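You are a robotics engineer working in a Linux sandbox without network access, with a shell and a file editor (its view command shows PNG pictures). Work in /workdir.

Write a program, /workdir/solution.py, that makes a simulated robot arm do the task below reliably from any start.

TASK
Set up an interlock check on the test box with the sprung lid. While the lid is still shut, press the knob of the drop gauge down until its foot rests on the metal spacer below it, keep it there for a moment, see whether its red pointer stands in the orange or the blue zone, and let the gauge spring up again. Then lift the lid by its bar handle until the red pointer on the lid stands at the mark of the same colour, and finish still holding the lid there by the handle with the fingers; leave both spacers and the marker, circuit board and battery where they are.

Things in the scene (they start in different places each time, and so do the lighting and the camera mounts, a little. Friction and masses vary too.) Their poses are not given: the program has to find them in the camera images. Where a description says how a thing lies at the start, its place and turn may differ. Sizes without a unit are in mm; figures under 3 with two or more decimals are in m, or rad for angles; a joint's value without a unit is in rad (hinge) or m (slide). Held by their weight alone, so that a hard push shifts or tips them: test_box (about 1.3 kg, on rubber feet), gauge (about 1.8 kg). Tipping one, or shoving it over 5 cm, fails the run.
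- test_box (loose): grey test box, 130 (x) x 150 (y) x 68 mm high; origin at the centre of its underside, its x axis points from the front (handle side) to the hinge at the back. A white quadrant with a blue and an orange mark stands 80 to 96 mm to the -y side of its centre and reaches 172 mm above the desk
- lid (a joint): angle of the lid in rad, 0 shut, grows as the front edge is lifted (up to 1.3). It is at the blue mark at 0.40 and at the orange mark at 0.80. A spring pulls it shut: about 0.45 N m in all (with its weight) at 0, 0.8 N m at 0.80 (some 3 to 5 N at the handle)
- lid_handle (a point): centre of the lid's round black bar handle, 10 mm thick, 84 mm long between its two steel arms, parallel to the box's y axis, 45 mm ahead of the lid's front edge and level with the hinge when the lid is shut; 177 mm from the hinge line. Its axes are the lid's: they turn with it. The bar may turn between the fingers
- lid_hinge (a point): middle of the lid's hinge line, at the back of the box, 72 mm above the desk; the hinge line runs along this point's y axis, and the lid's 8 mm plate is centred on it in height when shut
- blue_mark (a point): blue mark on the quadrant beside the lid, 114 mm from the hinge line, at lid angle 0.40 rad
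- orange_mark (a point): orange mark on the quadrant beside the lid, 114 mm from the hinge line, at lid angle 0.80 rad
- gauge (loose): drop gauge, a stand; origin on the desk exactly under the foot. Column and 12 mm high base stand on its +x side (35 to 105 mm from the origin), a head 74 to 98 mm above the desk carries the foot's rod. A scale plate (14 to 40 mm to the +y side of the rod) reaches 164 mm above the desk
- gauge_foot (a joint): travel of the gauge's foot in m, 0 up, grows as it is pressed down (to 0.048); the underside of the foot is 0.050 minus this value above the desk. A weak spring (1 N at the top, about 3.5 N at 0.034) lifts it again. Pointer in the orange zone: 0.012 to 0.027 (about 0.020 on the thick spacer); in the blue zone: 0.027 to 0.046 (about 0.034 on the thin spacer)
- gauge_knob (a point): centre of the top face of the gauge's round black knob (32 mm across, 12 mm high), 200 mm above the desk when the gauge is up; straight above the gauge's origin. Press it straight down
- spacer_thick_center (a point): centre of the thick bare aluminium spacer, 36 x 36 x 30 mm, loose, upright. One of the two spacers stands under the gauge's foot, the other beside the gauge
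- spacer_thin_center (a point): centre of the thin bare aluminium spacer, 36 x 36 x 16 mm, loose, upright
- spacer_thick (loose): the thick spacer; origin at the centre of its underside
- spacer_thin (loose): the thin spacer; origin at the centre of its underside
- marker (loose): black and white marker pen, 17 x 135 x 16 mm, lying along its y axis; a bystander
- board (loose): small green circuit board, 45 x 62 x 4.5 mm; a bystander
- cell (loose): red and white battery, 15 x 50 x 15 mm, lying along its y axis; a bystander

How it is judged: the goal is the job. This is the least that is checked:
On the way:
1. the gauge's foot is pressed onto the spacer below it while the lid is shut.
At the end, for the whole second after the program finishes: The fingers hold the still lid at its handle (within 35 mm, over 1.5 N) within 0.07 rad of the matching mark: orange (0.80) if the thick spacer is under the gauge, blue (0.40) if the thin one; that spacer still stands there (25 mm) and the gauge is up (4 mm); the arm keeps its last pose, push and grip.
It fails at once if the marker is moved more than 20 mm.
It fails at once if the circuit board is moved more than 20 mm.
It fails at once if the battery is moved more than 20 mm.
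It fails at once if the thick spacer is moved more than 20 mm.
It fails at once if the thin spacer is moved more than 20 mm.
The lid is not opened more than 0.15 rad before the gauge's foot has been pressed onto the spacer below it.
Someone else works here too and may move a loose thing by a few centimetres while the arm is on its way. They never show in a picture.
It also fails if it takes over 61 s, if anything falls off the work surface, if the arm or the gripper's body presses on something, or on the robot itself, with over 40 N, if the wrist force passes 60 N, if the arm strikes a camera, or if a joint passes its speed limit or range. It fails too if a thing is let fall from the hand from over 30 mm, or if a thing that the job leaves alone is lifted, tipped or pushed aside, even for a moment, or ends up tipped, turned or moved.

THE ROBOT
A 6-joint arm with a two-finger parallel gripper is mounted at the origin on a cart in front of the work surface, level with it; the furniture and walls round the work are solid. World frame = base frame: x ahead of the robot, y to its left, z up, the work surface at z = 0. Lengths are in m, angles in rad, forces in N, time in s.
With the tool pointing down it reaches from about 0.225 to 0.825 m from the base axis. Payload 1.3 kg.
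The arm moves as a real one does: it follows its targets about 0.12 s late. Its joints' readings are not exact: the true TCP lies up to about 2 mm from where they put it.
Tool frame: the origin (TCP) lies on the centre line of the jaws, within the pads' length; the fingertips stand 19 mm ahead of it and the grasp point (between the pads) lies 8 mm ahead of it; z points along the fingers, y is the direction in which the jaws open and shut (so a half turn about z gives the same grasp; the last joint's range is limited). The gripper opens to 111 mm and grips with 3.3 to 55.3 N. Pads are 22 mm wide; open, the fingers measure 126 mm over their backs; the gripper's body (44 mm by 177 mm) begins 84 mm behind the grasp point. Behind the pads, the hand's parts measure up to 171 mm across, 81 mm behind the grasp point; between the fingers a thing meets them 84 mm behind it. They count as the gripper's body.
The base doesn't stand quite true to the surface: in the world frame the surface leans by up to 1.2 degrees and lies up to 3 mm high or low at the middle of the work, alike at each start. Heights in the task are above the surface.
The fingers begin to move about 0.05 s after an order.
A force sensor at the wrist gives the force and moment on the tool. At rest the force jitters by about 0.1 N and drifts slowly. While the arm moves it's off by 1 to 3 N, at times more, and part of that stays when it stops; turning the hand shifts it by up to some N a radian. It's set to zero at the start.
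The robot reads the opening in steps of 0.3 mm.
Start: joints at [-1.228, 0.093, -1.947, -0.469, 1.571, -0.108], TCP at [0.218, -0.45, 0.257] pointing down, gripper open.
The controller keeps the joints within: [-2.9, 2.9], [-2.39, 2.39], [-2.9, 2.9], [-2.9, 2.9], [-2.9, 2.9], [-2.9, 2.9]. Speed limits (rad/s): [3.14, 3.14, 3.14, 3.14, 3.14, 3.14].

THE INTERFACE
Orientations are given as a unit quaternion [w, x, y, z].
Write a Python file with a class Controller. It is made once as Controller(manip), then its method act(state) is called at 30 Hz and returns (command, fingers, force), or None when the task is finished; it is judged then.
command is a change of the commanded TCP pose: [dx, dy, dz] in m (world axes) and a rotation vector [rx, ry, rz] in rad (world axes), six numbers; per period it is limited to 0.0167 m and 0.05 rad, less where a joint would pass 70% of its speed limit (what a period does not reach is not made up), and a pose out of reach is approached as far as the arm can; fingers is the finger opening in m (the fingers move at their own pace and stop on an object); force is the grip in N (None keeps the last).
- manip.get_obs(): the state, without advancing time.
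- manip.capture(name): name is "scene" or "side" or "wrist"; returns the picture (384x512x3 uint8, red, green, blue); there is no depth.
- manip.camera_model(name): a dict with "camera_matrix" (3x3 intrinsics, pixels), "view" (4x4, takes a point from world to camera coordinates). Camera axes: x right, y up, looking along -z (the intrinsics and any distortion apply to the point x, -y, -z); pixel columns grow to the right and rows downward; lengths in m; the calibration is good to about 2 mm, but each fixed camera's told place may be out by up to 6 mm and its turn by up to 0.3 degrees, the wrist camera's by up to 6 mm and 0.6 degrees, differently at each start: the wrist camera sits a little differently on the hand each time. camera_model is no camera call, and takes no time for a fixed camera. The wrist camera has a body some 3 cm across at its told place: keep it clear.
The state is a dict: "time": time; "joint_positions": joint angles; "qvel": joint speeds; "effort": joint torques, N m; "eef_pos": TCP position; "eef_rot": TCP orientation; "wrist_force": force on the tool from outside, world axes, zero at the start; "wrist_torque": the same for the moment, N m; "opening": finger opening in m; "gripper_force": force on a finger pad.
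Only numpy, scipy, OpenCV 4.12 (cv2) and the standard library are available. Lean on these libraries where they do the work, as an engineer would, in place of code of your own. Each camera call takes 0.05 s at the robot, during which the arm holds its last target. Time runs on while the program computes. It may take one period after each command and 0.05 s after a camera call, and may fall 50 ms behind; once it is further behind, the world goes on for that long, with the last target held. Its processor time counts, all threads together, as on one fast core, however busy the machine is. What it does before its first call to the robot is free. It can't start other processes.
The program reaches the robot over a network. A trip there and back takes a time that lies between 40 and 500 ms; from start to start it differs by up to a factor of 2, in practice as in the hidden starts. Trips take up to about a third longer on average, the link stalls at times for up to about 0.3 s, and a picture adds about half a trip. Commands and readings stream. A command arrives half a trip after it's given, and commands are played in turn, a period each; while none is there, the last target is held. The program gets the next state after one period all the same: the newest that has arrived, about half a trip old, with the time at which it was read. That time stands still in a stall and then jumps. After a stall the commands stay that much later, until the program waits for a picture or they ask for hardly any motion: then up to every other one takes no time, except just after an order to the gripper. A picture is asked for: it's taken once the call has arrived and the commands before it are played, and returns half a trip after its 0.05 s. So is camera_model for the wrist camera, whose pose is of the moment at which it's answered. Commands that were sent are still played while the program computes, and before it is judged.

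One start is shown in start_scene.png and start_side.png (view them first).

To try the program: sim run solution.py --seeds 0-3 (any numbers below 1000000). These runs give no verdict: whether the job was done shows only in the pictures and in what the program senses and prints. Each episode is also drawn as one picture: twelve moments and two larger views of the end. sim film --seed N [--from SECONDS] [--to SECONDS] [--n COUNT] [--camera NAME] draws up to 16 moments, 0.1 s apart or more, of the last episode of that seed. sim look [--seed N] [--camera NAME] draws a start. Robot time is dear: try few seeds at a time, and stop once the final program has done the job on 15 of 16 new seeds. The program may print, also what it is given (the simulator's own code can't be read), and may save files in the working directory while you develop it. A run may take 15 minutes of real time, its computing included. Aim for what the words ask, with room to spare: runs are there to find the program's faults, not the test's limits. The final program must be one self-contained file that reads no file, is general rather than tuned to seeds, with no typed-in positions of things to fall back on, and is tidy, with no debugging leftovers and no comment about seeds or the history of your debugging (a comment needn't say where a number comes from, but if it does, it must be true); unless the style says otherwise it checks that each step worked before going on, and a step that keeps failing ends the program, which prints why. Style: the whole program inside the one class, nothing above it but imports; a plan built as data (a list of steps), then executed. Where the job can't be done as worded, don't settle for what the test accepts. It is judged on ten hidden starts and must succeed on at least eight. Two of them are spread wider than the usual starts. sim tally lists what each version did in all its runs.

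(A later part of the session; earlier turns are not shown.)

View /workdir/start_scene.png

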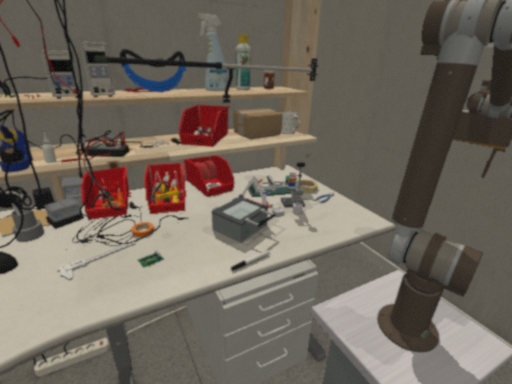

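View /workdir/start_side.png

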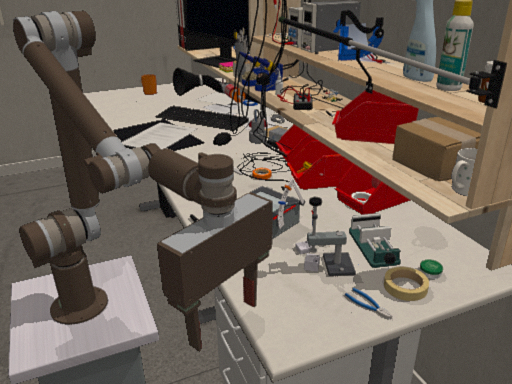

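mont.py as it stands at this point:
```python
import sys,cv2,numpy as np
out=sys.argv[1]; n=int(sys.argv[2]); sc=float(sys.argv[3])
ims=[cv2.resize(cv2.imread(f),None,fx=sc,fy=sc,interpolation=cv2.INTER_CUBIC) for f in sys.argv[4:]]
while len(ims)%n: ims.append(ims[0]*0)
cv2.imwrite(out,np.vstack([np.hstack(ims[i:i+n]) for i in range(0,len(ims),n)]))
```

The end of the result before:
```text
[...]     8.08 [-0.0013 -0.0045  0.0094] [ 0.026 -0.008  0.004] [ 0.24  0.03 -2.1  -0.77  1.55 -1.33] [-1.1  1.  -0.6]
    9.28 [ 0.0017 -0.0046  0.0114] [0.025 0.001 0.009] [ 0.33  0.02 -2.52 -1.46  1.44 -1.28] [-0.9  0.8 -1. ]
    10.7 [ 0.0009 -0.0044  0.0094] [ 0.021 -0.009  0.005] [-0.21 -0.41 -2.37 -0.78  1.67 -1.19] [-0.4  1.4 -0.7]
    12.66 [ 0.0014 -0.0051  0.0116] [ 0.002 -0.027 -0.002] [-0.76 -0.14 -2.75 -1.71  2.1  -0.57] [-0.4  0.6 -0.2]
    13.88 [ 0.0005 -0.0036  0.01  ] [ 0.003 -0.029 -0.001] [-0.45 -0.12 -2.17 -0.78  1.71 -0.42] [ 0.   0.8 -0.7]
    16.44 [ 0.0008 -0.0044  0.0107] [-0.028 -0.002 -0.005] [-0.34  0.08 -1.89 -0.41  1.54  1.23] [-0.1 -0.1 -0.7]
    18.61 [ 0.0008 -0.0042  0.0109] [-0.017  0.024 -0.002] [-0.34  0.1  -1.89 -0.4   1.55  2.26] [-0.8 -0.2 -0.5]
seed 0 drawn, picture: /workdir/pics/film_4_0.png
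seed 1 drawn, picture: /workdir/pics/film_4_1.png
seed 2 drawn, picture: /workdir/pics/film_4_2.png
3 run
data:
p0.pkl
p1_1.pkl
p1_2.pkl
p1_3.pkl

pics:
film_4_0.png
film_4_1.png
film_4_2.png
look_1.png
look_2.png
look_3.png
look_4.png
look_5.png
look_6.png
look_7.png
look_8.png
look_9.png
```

```bash
cd /workdir; cat > a1.py <<'E'
import pickle,numpy as np,cv2
np.set_printoptions(precision=4,suppress=True,linewidth=160)
shots,log=pickle.load(open('data/p1_1.pkl','rb'))
for st,p,c in log[:150:2]: print(round(st['time'],3),st['eef_pos'],p,st['qvel'].round(2),st['wrist_force'].round(1))
for k in (1,2,3):
    shots,log=pickle.load(open('data/p1_%d.pkl'%k,'rb'))
    for i,s in enumerate(shots): cv2.imwrite('data/s%d_%02d.png'%(k,i),s[1][...,::-1])
E
python3 a1.py; python3 mont.py m.png 4 1 data/s1_*.png
```

View /workdir/m.png

```text
0.0 [ 0.2186 -0.4455  0.2475] None [ 0.   -0.04  0.05 -0.06 -0.   -0.  ] [0. 0. 0.]
0.042 [ 0.2188 -0.4458  0.248 ] None [ 0.01  0.02 -0.03  0.04  0.   -0.  ] [ 0.2 -0.1  1.1]
0.108 [ 0.2185 -0.4446  0.2459] None [-0.   -0.01  0.02 -0.03 -0.   -0.  ] [-0.   0.4 -2.7]
0.167 [ 0.2189 -0.4458  0.2481] None [ 0.   -0.01  0.01 -0.01  0.   -0.  ] [ 0.1 -0.1  1.1]
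0.242 [ 0.2185 -0.4445  0.2459] None [-0.  0. -0.  0.  0. -0.] [ 0.2  0.4 -2.3]
0.3 [ 0.2189 -0.4456  0.2478] None [ 0.   -0.02  0.03 -0.04  0.01 -0.  ] [-0.  -0.2  0.4]
0.367 [ 0.2187 -0.4448  0.2464] None [-0.    0.03 -0.03  0.04  0.   -0.  ] [-0.2  0.2 -1.7]
0.433 [ 0.2188 -0.4454  0.2474] None [ 0.   -0.03  0.04 -0.04  0.    0.  ] [-0.1 -0.2 -0.6]
0.508 [ 0.2187 -0.4448  0.2465] [ 0.2203 -0.4436  0.2489] [ 0.    0.02 -0.03  0.04  0.   -0.  ] [ 0.1 -0.  -1.3]
0.575 [ 0.2188 -0.4453  0.2472] [ 0.224  -0.4384  0.2525] [ 0.   -0.03  0.03 -0.04  0.   -0.  ] [ 0.   0.2 -0.1]
0.642 [ 0.2189 -0.445   0.2469] [ 0.23   -0.4302  0.258 ] [ 0.    0.02 -0.03  0.04 -0.   -0.  ] [ 0.1  0.5 -0.7]
0.708 [ 0.2187 -0.4444  0.248 ] [ 0.2377 -0.4195  0.2653] [ 0.   -0.15  0.02 -0.02 -0.   -0.08] [ 0.4  0.2 -1.9]
0.767 [ 0.219  -0.4441  0.2549] [ 0.2469 -0.4067  0.2739] [ 0.07 -0.28 -0.03 -0.01 -0.19 -0.1 ] [-0.4 -1.3 -0.9]
0.842 [ 0.2255 -0.4363  0.2636] [ 0.2573 -0.3923  0.2837] [ 0.32 -0.36 -0.09  0.12  0.29 -0.17] [ 0.3 -0.3 -0.7]
0.908 [ 0.2358 -0.4247  0.2717] [ 0.2686 -0.3767  0.2943] [ 0.33 -0.41 -0.1   0.16  0.19 -0.22] [ 1.1 -0.7 -0.8]
0.967 [ 0.243  -0.4142  0.2795] [ 0.2804 -0.3603  0.3054] [ 0.37 -0.45 -0.09  0.19 -0.   -0.24] [-0.2 -0.   0.5]
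1.042 [ 0.2524 -0.3996  0.2905] [ 0.2925 -0.3436  0.3167] [ 0.43 -0.47 -0.06  0.21  0.17 -0.23] [-0.7 -0.3 -0.2]
1.108 [ 0.2643 -0.384   0.3012] [ 0.3045 -0.3269  0.3279] [ 0.49 -0.47 -0.03  0.24  0.17 -0.25] [0.4 0.2 0.3]
1.167 [ 0.2745 -0.3701  0.311 ] [ 0.3161 -0.3109  0.3388] [ 0.51 -0.45  0.    0.24  0.18 -0.25] [-0.4 -0.3 -0.5]
1.233 [ 0.2865 -0.3534  0.3219] [ 0.327  -0.2958  0.349 ] [ 0.54 -0.43 -0.    0.25  0.19 -0.23] [-0.5 -0.5  0. ]
1.308 [ 0.2993 -0.3338  0.3321] [ 0.3368 -0.2821  0.3583] [ 0.56 -0.37 -0.    0.23  0.18 -0.2 ] [ 0.1 -0.6 -0.8]
1.375 [ 0.3104 -0.3168  0.3406] [ 0.3453 -0.2703  0.3662] [ 0.56 -0.31  0.08  0.21  0.17 -0.17] [-0.  -0.3 -1.9]
1.442 [ 0.3218 -0.3013  0.3506] [ 0.3522 -0.2608  0.3727] [ 0.56 -0.26  0.13  0.17  0.14 -0.15] [-0.   0.7 -1.4]
1.508 [ 0.333  -0.2864  0.3601] [ 0.3571 -0.2541  0.3773] [ 0.56 -0.2   0.14  0.15  0.12 -0.12] [ 0.4  0.5 -1.1]
1.575 [ 0.3435 -0.2726  0.3684] [ 0.3597 -0.2505  0.3797] [ 0.38 -0.14  0.14  0.11  0.23 -0.07] [ 0.   1.6 -0. ]
1.642 [ 0.3494 -0.2639  0.3748] [ 0.36 -0.25  0.38] [ 0.3  -0.1   0.11  0.09 -0.09 -0.06] [ 0.7  1.  -0.5]
1.708 [ 0.3536 -0.2579  0.3796] [ 0.36 -0.25  0.38] [ 0.22 -0.05  0.1   0.04  0.05 -0.06] [ 0.7  0.8 -1.1]
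1.775 [ 0.3569 -0.2543  0.3836] [ 0.36 -0.25  0.38] [ 0.07 -0.03  0.07  0.01 -0.04 -0.03] [ 0.4  1.  -0.3]
1.833 [ 0.3577 -0.2539  0.3856] [ 0.36 -0.25  0.38] [ 0.02 -0.01  0.04  0.01  0.   -0.02] [ 0.3  0.4 -0.6]
1.9 [ 0.3582 -0.2538  0.3866] [ 0.36 -0.25  0.38] [-0.01 -0.    0.02  0.   -0.   -0.  ] [ 0.   0.5 -0.4]
1.975 [ 0.3584 -0.2539  0.3874] [ 0.36 -0.25  0.38] [ 0.   -0.    0.02  0.    0.02 -0.  ] [-0.1  0.6 -0.8]
2.042 [ 0.3586 -0.2539  0.3881] [ 0.3602 -0.2494  0.38  ] [ 0.   -0.    0.01 -0.    0.01 -0.  ] [ 0.1  0.5 -0.6]
2.1 [ 0.3588 -0.2539  0.3885] [ 0.3615 -0.2448  0.3804] [ 0.   -0.    0.01 -0.    0.01 -0.  ] [ 0.1  0.4 -0.7]
2.175 [ 0.3589 -0.2539  0.3889] [ 0.364 -0.236  0.381] [-0.   -0.01 -0.   -0.    0.01 -0.  ] [ 0.1  0.5 -0.6]
2.233 [ 0.3587 -0.2537  0.3892] [ 0.3675 -0.2237  0.3819] [ 0.   -0.04 -0.    0.    0.    0.  ] [-0.   0.5 -1.1]
2.3 [ 0.3582 -0.253   0.3914] [ 0.3719 -0.2084  0.383 ] [ 0.05 -0.11 -0.01 -0.07 -0.11  0.08] [-0.1 -0.1 -1. ]
2.367 [ 0.3618 -0.2452  0.3947] [ 0.377  -0.1905  0.3843] [ 0.41 -0.19 -0.14 -0.1  -0.03 -0.07] [0.4 0.9 0.3]
2.433 [ 0.3655 -0.233   0.3956] [ 0.3827 -0.1706  0.3857] [ 0.41 -0.21 -0.2  -0.13 -0.02  0.09] [-0.4  0.2 -0.5]
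2.5 [ 0.3697 -0.2186  0.3964] [ 0.3888 -0.1493  0.3872] [ 0.54 -0.22 -0.2  -0.16  0.08  0.14] [ 0.1  0.5 -0.7]
2.567 [ 0.3743 -0.203   0.3979] [ 0.3951 -0.127   0.3888] [ 0.62 -0.23 -0.21 -0.19 -0.09  0.17] [-0.5 -0.6  0.1]
2.642 [ 0.3808 -0.1814  0.3994] [ 0.4016 -0.1043  0.3904] [ 0.75 -0.22 -0.21 -0.24 -0.08  0.22] [-0.2 -0.  -1. ]
2.708 [ 0.3869 -0.1606  0.4011] [ 0.4081 -0.0818  0.392 ] [ 0.83 -0.19 -0.2  -0.27 -0.09  0.26] [-0.2  1.  -1. ]
2.767 [ 0.3926 -0.1414  0.4026] [ 0.4143 -0.0599  0.3936] [ 0.88 -0.15 -0.17 -0.29 -0.13  0.29] [-0.2  1.5 -1.7]
2.833 [ 0.3991 -0.1189  0.4042] [ 0.4202 -0.0393  0.3951] [ 0.92 -0.09 -0.14 -0.31 -0.15  0.31] [-0.8  1.2 -1.4]
2.908 [ 0.4065 -0.0936  0.4061] [ 0.4256 -0.0203  0.3964] [ 0.93 -0.02 -0.09 -0.32 -0.18  0.31] [-0.8  1.3 -1.1]
2.967 [ 0.412  -0.0744  0.4075] [ 0.4304 -0.0036  0.3976] [ 0.91  0.01 -0.06 -0.31 -0.18  0.31] [0.5 0.2 0.1]
3.042 [ 0.4178 -0.0506  0.4105] [0.4344 0.0103 0.3986] [ 0.87  0.01 -0.01 -0.32 -0.2   0.28] [ 0.3  0.3 -0.3]
3.1 [ 0.4226 -0.0328  0.4134] [0.4374 0.0209 0.3993] [ 0.84  0.08 -0.   -0.29 -0.18  0.25] [ 0.3  1.2 -0. ]
3.167 [ 0.4269 -0.0129  0.4138] [0.4393 0.0276 0.3998] [ 0.79  0.12 -0.   -0.24 -0.17  0.21] [ 0.4  0.8 -0.4]
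3.242 [0.4312 0.0062 0.414 ] [0.44 0.03 0.4 ] [ 0.54  0.11 -0.   -0.21 -0.31  0.11] [ 0.6  0.8 -0.2]
3.308 [0.4335 0.0165 0.413 ] [0.44 0.03 0.4 ] [ 0.39  0.1  -0.   -0.14 -0.1   0.1 ] [ 0.4  0.5 -0.2]
3.375 [0.4351 0.0251 0.4125] [0.44 0.03 0.4 ] [ 0.24  0.07  0.01 -0.1  -0.08  0.07] [-0.2  1.9  0.1]
3.433 [0.4361 0.027  0.412 ] [0.44 0.03 0.4 ] [ 0.08  0.06 -0.   -0.05 -0.15  0.03] [-0.2  1.1 -0.3]
3.508 [0.4368 0.0265 0.4108] [0.44 0.03 0.4 ] [ 0.01  0.04  0.   -0.02 -0.1   0.01] [ 0.   0.8 -0.3]
3.567 [0.4372 0.0251 0.4104] [0.44 0.03 0.4 ] [-0.    0.03 -0.   -0.01 -0.12  0.01] [-0.2  1.  -0.2]
3.642 [0.4378 0.0247 0.41  ] [0.44 0.03 0.4 ] [-0.01  0.02  0.01 -0.01 -0.05  0.  ] [-0.   0.7 -0.2]
4.2 [0.4389 0.0244 0.4098] [0.44   0.0333 0.3977] [ 0.01  0.    0.   -0.    0.    0.  ] [-0.3  0.8 -0.2]
4.267 [0.4389 0.0248 0.4098] [0.44   0.0422 0.3913] [ 0.01 -0.   -0.   -0.   -0.    0.01] [-0.   0.8 -0.2]
4.333 [0.4392 0.0251 0.41  ] [0.44   0.0556 0.3817] [ 0.02  0.02 -0.   -0.08 -0.    0.08] [ 0.   0.7 -0.6]
4.4 [0.4408 0.0284 0.411 ] [0.44   0.0721 0.3699] [ 0.29  0.04 -0.07 -0.28  0.02  0.26] [-0.2 -0.1  0.4]
4.467 [0.4414 0.0374 0.4072] [0.44   0.0905 0.3568] [ 0.44  0.13 -0.26 -0.37 -0.2   0.41] [-0.7  0.5  1. ]
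4.533 [0.4415 0.0504 0.3971] [0.44   0.1095 0.3432] [ 0.6   0.19 -0.35 -0.51 -0.2   0.55] [-1.2  0.2  0.1]
4.592 [0.4417 0.0643 0.3873] [0.44   0.1279 0.3301] [ 0.69  0.26 -0.37 -0.62 -0.25  0.63] [0.  0.3 0. ]
4.658 [0.4419 0.0823 0.3746] [0.44   0.1444 0.3183] [ 0.74  0.34 -0.36 -0.65 -0.26  0.68] [-0.1  0.7  0.5]
4.733 [0.4416 0.1045 0.3597] [0.44   0.1578 0.3087] [ 0.68  0.38 -0.29 -0.65 -0.01  0.64] [0.7 0.1 0.5]
4.792 [0.4417 0.1202 0.3491] [0.44   0.1667 0.3023] [ 0.67  0.41 -0.26 -0.62 -0.17  0.63] [ 0.5  1.5 -0.5]
4.867 [0.4413 0.1393 0.3352] [0.44 0.17 0.3 ] [ 0.6   0.41 -0.2  -0.54 -0.21  0.53] [ 0.1  1.1 -0.8]
4.925 [0.4406 0.1526 0.3262] [0.44 0.17 0.3 ] [ 0.53  0.35 -0.14 -0.43 -0.16  0.42] [-0.6  0.8 -1.3]
5.0 [0.4389 0.1673 0.3179] [0.44 0.17 0.3 ] [ 0.25  0.2  -0.08 -0.25  0.01  0.21] [-1.5  3.9 -2.6]
5.067 [0.4395 0.1685 0.3143] [0.44 0.17 0.3 ] [ 0.05  0.07 -0.05 -0.11 -0.06  0.09] [-0.1  0.7 -1.1]
5.125 [0.4395 0.1689 0.3131] [0.44 0.17 0.3 ] [ 0.02  0.02 -0.03 -0.05 -0.02  0.04] [-0.1  0.7 -0.6]
5.192 [0.4395 0.1682 0.3124] [0.44 0.17 0.3 ] [-0.01  0.   -0.02 -0.01 -0.03  0.01] [ 0.   0.7 -0.6]
5.267 [0.4394 0.1671 0.3117] [0.44 0.17 0.3 ] [-0.02 -0.   -0.02 -0.   -0.02  0.  ] [-0.1  0.8 -0.4]
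5.542 [0.4397 0.164  0.3104] [0.4401 0.17   0.2999] [-0.01 -0.   -0.    0.    0.07  0.01] [-0.3  0.5 -0.4]
5.6 [0.4397 0.1638 0.3103] [0.4404 0.17   0.2995] [-0.02 -0.   -0.    0.    0.07  0.01] [-0.2  0.8 -0.4]
```

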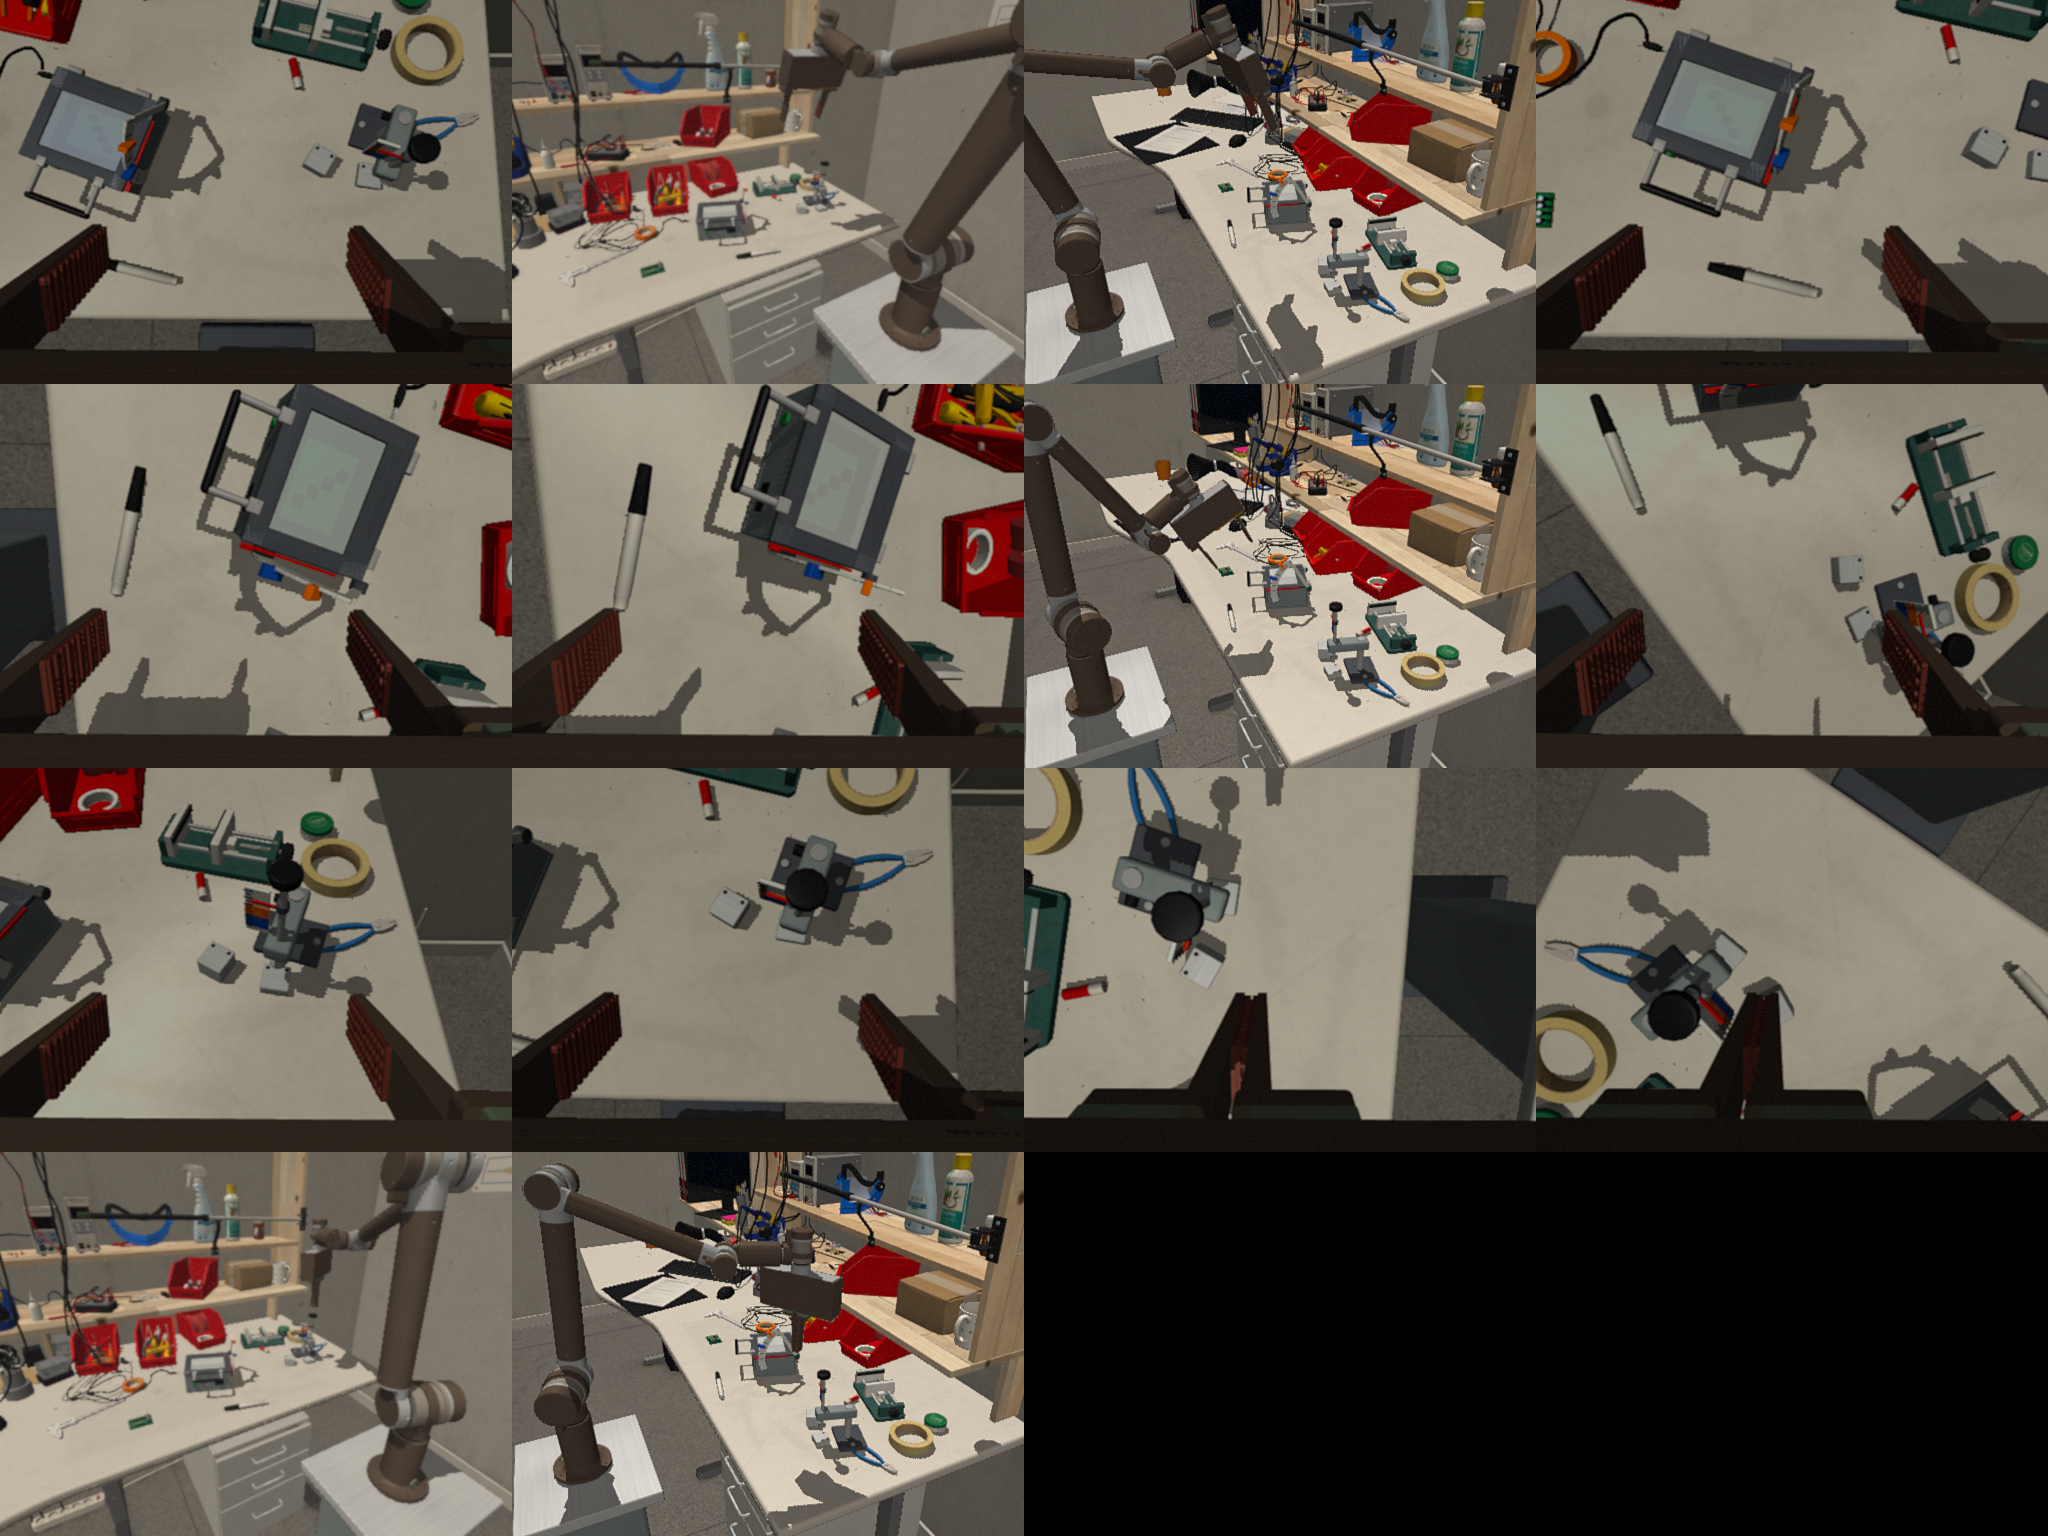

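```bash
cd /workdir; python3 - <<'E'
import cv2,numpy as np
def crop(f,x,y,r,s=500): 
    im=cv2.imread(f); return cv2.resize(cv2.getRectSubPix(im,(2*r,2*r),(x,y)),(s,s),interpolation=cv2.INTER_CUBIC)
a=[crop('data/s1_08.png',275,160,70),crop('data/s1_09.png',285,120,70),crop('data/s1_11.png',170,235,70),crop('data/s1_07.png',390,240,70)]
b=[crop('data/s1_02.png',320,260,50),crop('data/s1_01.png',308,185,30),crop('data/s1_06.png',260,195,45),crop('data/s1_05.png',300,120,115)]
cv2.imwrite('m.png',np.vstack([np.hstack(a),np.hstack(b)]))
E
python3 mont.py m2.png 4 1 data/s[23]_0[0345789].png data/s[23]_11.png
```

View /workdir/m.png

View /workdir/m2.png

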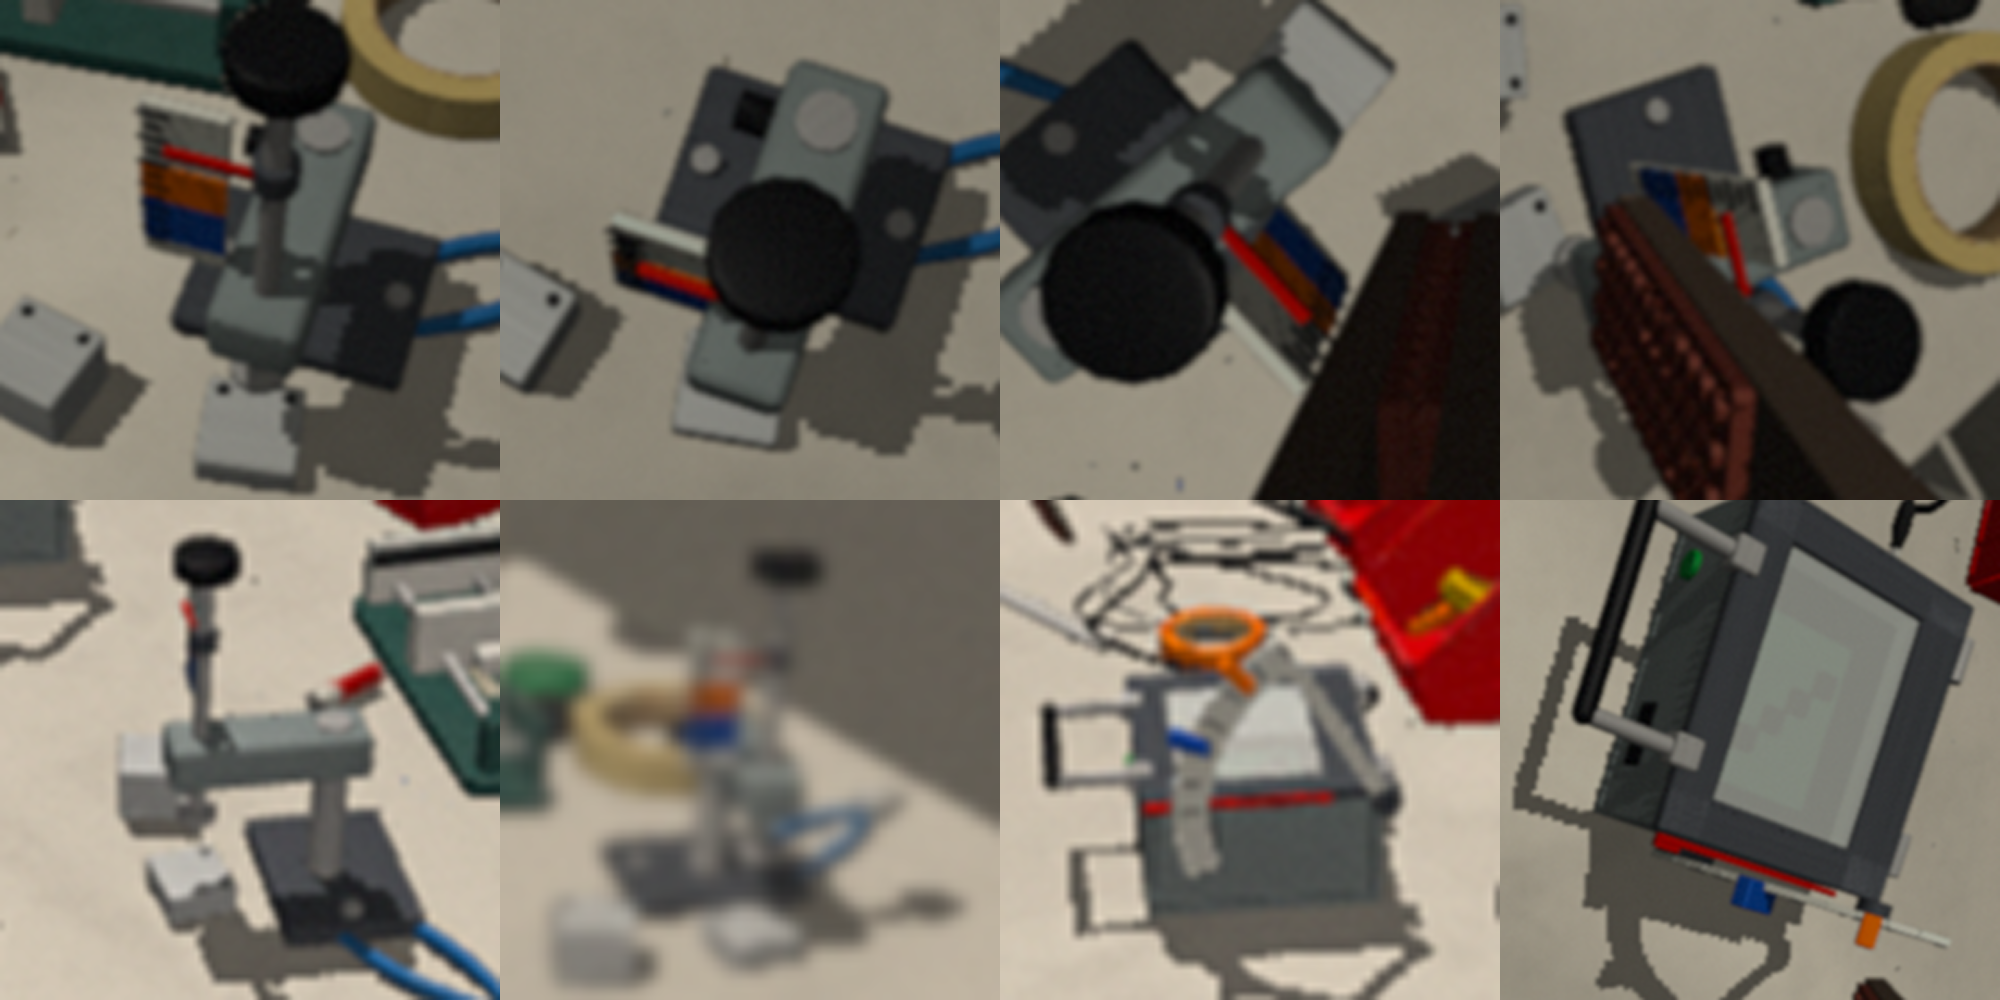

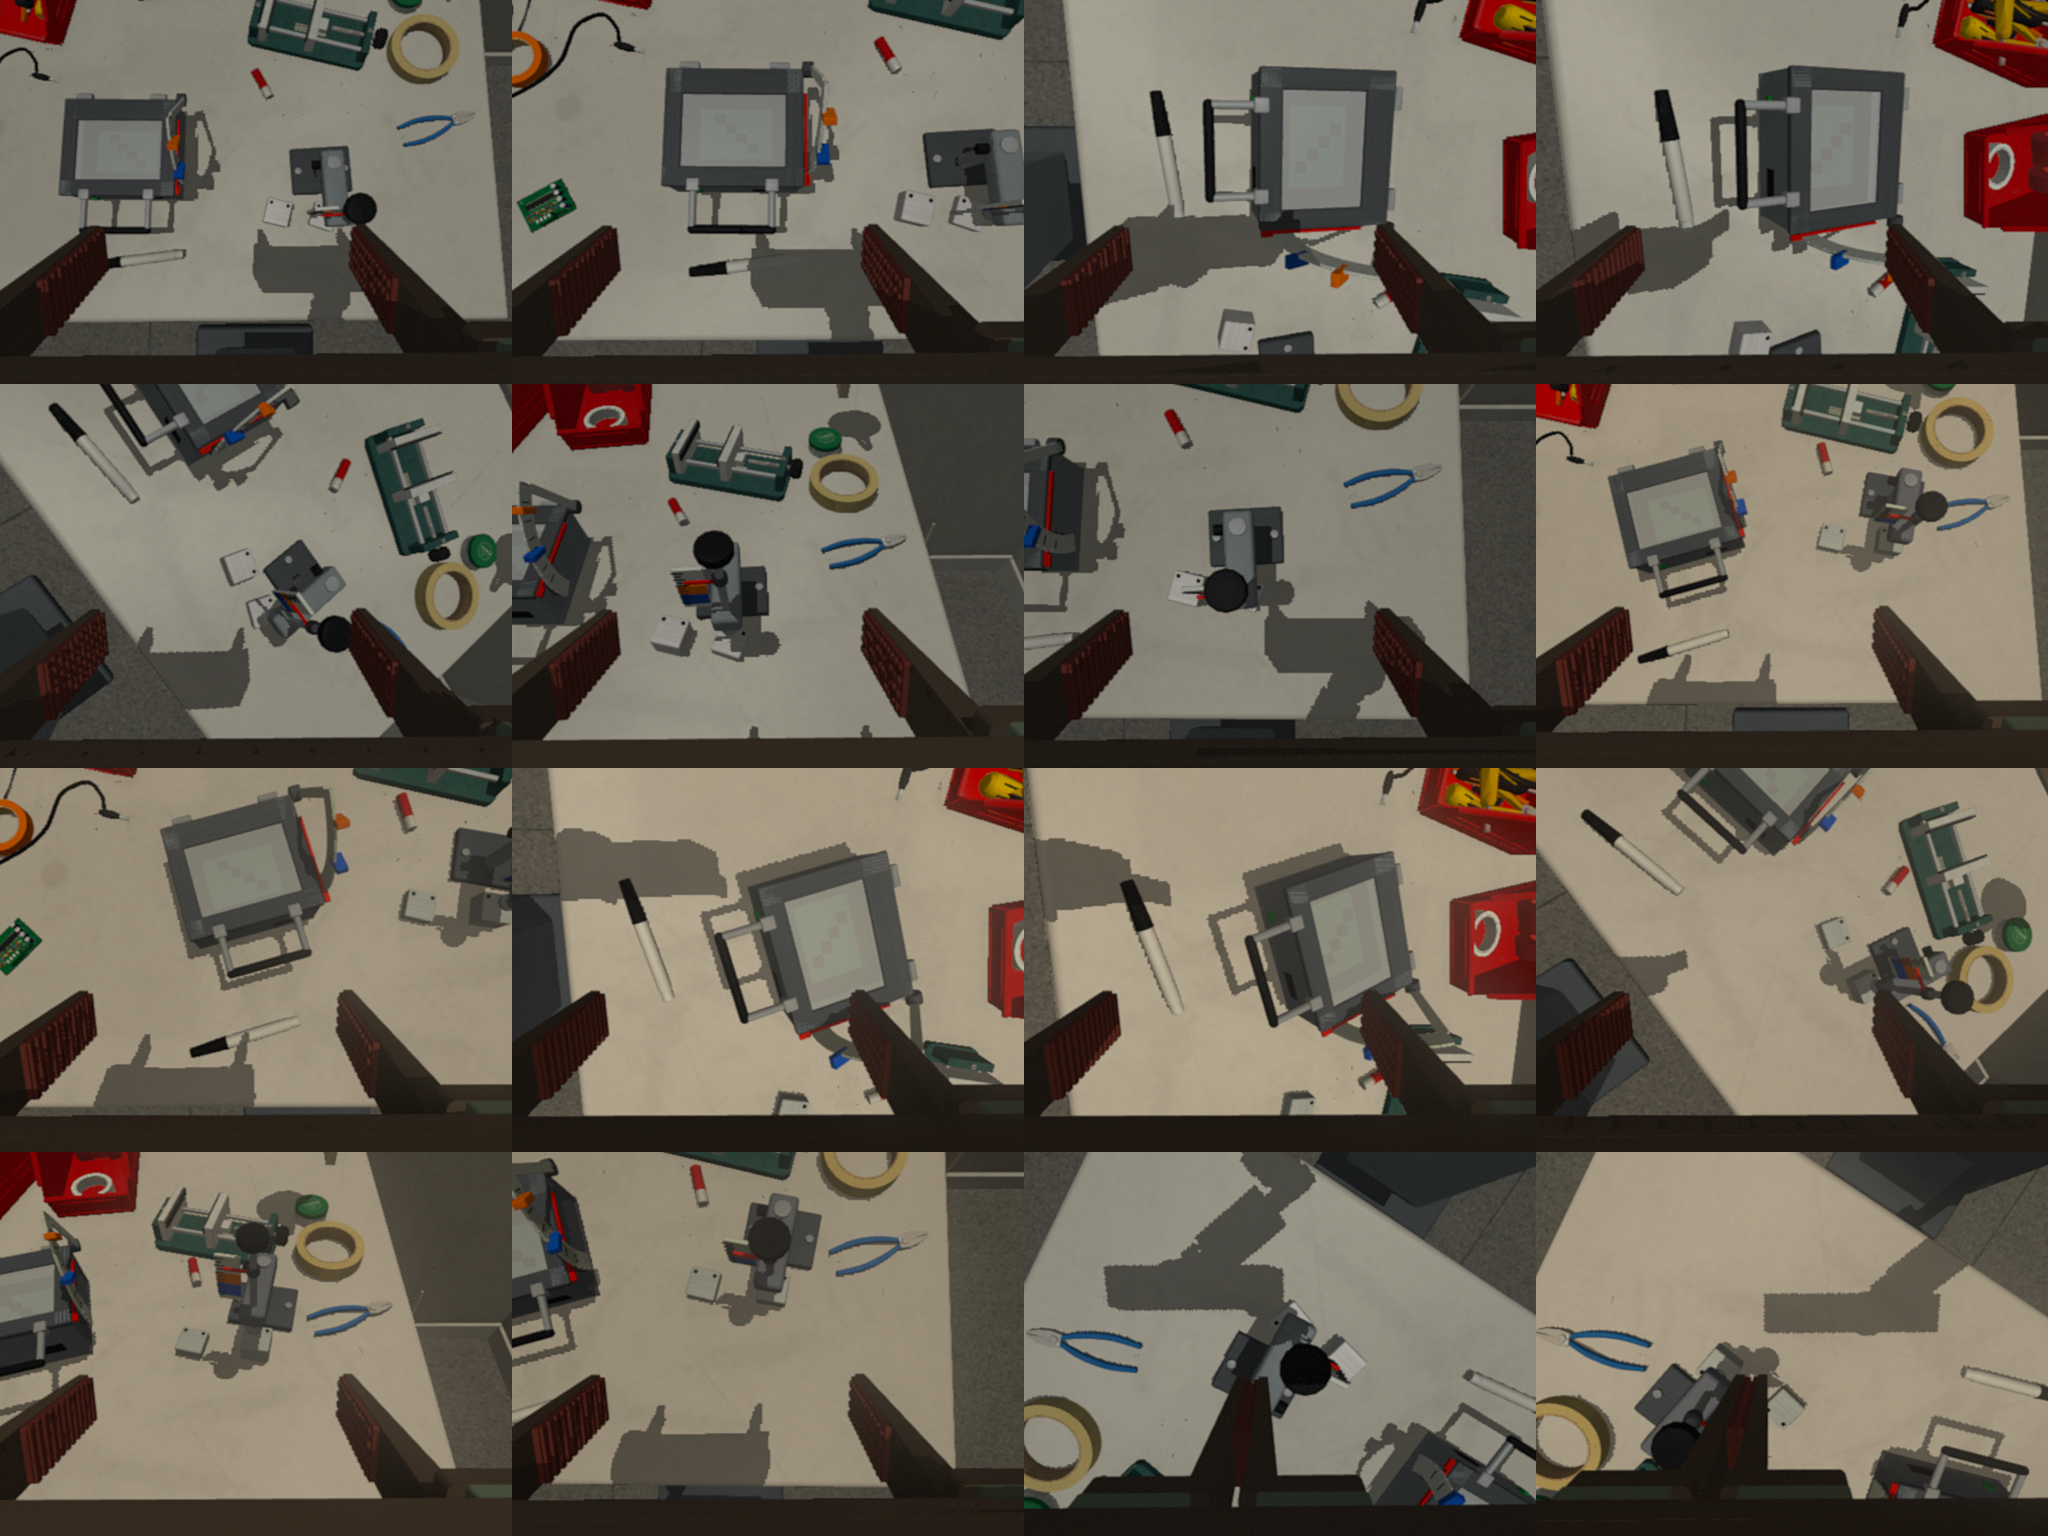

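```bash
cd /workdir; cat > lib.py <<'E'
import pickle,numpy as np,cv2
from scipy.spatial.transform import Rotation as R
np.set_printoptions(precision=4,suppress=True,linewidth=170)
def proj(cm,P):
    c=P@cm['view'][:3,:3].T+cm['view'][:3,3]; c=c*[1,-1,-1]; u=c@cm['camera_matrix'].T; return u[...,:2]/u[...,2:]
def ray(cm,u):
    V=np.linalg.inv(cm['view']); r=np.linalg.solve(cm['camera_matrix'],[*u,1])*[1,-1,-1]; r=V[:3,:3]@r; return V[:3,3],r/np.linalg.norm(r)
def onz(cm,u,z):
    o,r=ray(cm,u); return o+r*(z-o[2])/r[2]
def tcp(st):
    T=np.eye(4);T[:3,:3]=R.from_quat(st['eef_rot'],scalar_first=True).as_matrix();T[:3,3]=st['eef_pos'];return T
def rect(im,cm,c,yaw,z,half,res,grid=0.02):
    a=np.arange(half,-half,-res);X,Y=np.meshgrid(a,a,indexing='ij')
    P=np.stack([c[0]+X*np.cos(yaw)-Y*np.sin(yaw),c[1]+X*np.sin(yaw)+Y*np.cos(yaw),0*X+z],-1)
    u=proj(cm,P).astype('f4');w=cv2.remap(im[...,::-1].copy(),u[...,0],u[...,1],cv2.INTER_CUBIC)
    return cv2.convertScaleAbs(w,alpha=1.5)
E
cat > a2.py <<'E'
from lib import *
D={k:pickle.load(open('data/p1_%d.pkl'%k,'rb'))[0] for k in (1,2,3)}
for k in D:
    for c,im,cm,st in D[k]:
        if c=='wrist':
            M=np.linalg.inv(tcp(st))@np.linalg.inv(cm['view']);print(k,M[:3,3]*1000,R.from_matrix(M[:3,:3]).as_euler('xyz',degrees=True))
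    print(cm['camera_matrix'],D[k][0][2]['camera_matrix'])
    cm=D[k][0][2];T=tcp(D[k][0][3])
    print(proj(cm,np.array([[.011,-.0555,.019],[.011,.0555,.019]])@T[:3,:3].T+T[:3,3]))
o=[]
for i in (3,4): 
    c,im,cm,st=D[2][i]; o.append(rect(im,cm,(.56,.17),0,.076,.15,.0003))
cv2.imwrite('m.png',np.hstack(o))
o=[]
for k in D:
    im=D[k][9][1][...,::-1];o.append(np.hstack([cv2.resize(cv2.convertScaleAbs(x,alpha=2),None,fx=4,fy=4,interpolation=cv2.INTER_CUBIC) for x in (im[210:340,20:130],im[210:340,330:440],D[k][10][1][210:340,170:280,::-1])]))
cv2.imwrite('m2.png',np.vstack(o))
E
python3 a2.py
```

View /workdir/m.png

View /workdir/m2.png

```text
1 [  65.2701   14.0068 -146.0364] [166.6051   0.0059  90.066 ]
1 [  65.2758   14.035  -146.0278] [166.6047   0.0044  90.0707]
1 [  65.2814   14.0193 -146.0323] [166.6032   0.0055  90.0667]
1 [  65.2395   14.0693 -146.0289] [166.5976   0.0096  90.0745]
1 [  65.2803   14.0108 -146.0131] [166.6043   0.0027  90.0675]
1 [  65.2878   14.039  -146.0403] [166.6052   0.0091  90.0702]
1 [  65.2608   14.016  -145.9926] [166.602    0.001   90.0691]
1 [  65.2974   14.0396 -145.9934] [166.6003   0.0047  90.0752]
1 [  65.2898   14.0211 -146.0308] [166.6025   0.0028  90.0687]
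[[477.6982   0.     257.3727]
 [  0.     477.6982 190.7108]
 [  0.       0.       1.    ]] [[378.358    0.     254.8971]
 [  0.     378.358  183.6747]
 [  0.       0.       1.    ]]
[[103.0975 215.6701]
 [345.6853 215.3961]]
2 [  65.2616   14.0261 -146.0368] [166.6043   0.0068  90.0693]
2 [  65.2792   13.9785 -146.0593] [166.6185   0.0454  90.0551]
2 [  65.2846   14.0177 -146.0245] [166.6053   0.0042  90.0676]
2 [  65.2775   14.0126 -146.0119] [166.6031   0.0034  90.069 ]
2 [  65.2838   14.0155 -145.9953] [166.6001   0.0032  90.0671]
2 [  65.2885   14.0092 -146.0245] [166.6061   0.003   90.0654]
2 [  65.2825   14.0139 -146.0177] [166.6037   0.0043  90.0686]
2 [  65.3081   14.0326 -146.0246] [166.6011   0.001   90.0737]
2 [  65.2997   14.0029 -146.0143] [166.603    0.0039  90.0722]
[[477.6982   0.     257.3727]
 [  0.     477.6982 190.7108]
 [  0.       0.       1.    ]] [[378.358    0.     254.8971]
 [  0.     378.358  183.6747]
 [  0.       0.       1.    ]]
[[103.0548 215.6559]
 [345.6445 215.3672]]
3 [  65.2867   14.0138 -145.9956] [166.6004   0.003   90.0668]
3 [  65.2828   14.0138 -146.0278] [166.6044   0.0031  90.0679]
3 [  65.2817   13.9937 -145.9729] [166.6025  -0.0009  90.0635]
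3 [  65.2606   14.0618 -145.9873] [166.5943   0.0042  90.0748]
3 [  65.2937   14.0056 -145.9924] [166.6      0.0017  90.0677]
3 [  65.2794   14.0148 -146.0097] [166.6025   0.0028  90.067 ]
3 [  65.2544   14.0194 -145.9634] [166.5984  -0.0001  90.0692]
3 [  65.2772   14.0219 -146.0135] [166.6035   0.0053  90.0673]
3 [  65.2801   14.0263 -146.0205] [166.603    0.0037  90.0696]
[[477.6982   0.     257.3727]
 [  0.     477.6982 190.7108]
 [  0.       0.       1.    ]] [[378.358    0.     254.8971]
 [  0.     378.358  183.6747]
 [  0.       0.       1.    ]]
[[103.0751 215.7014]
 [345.7093 215.4277]]
```

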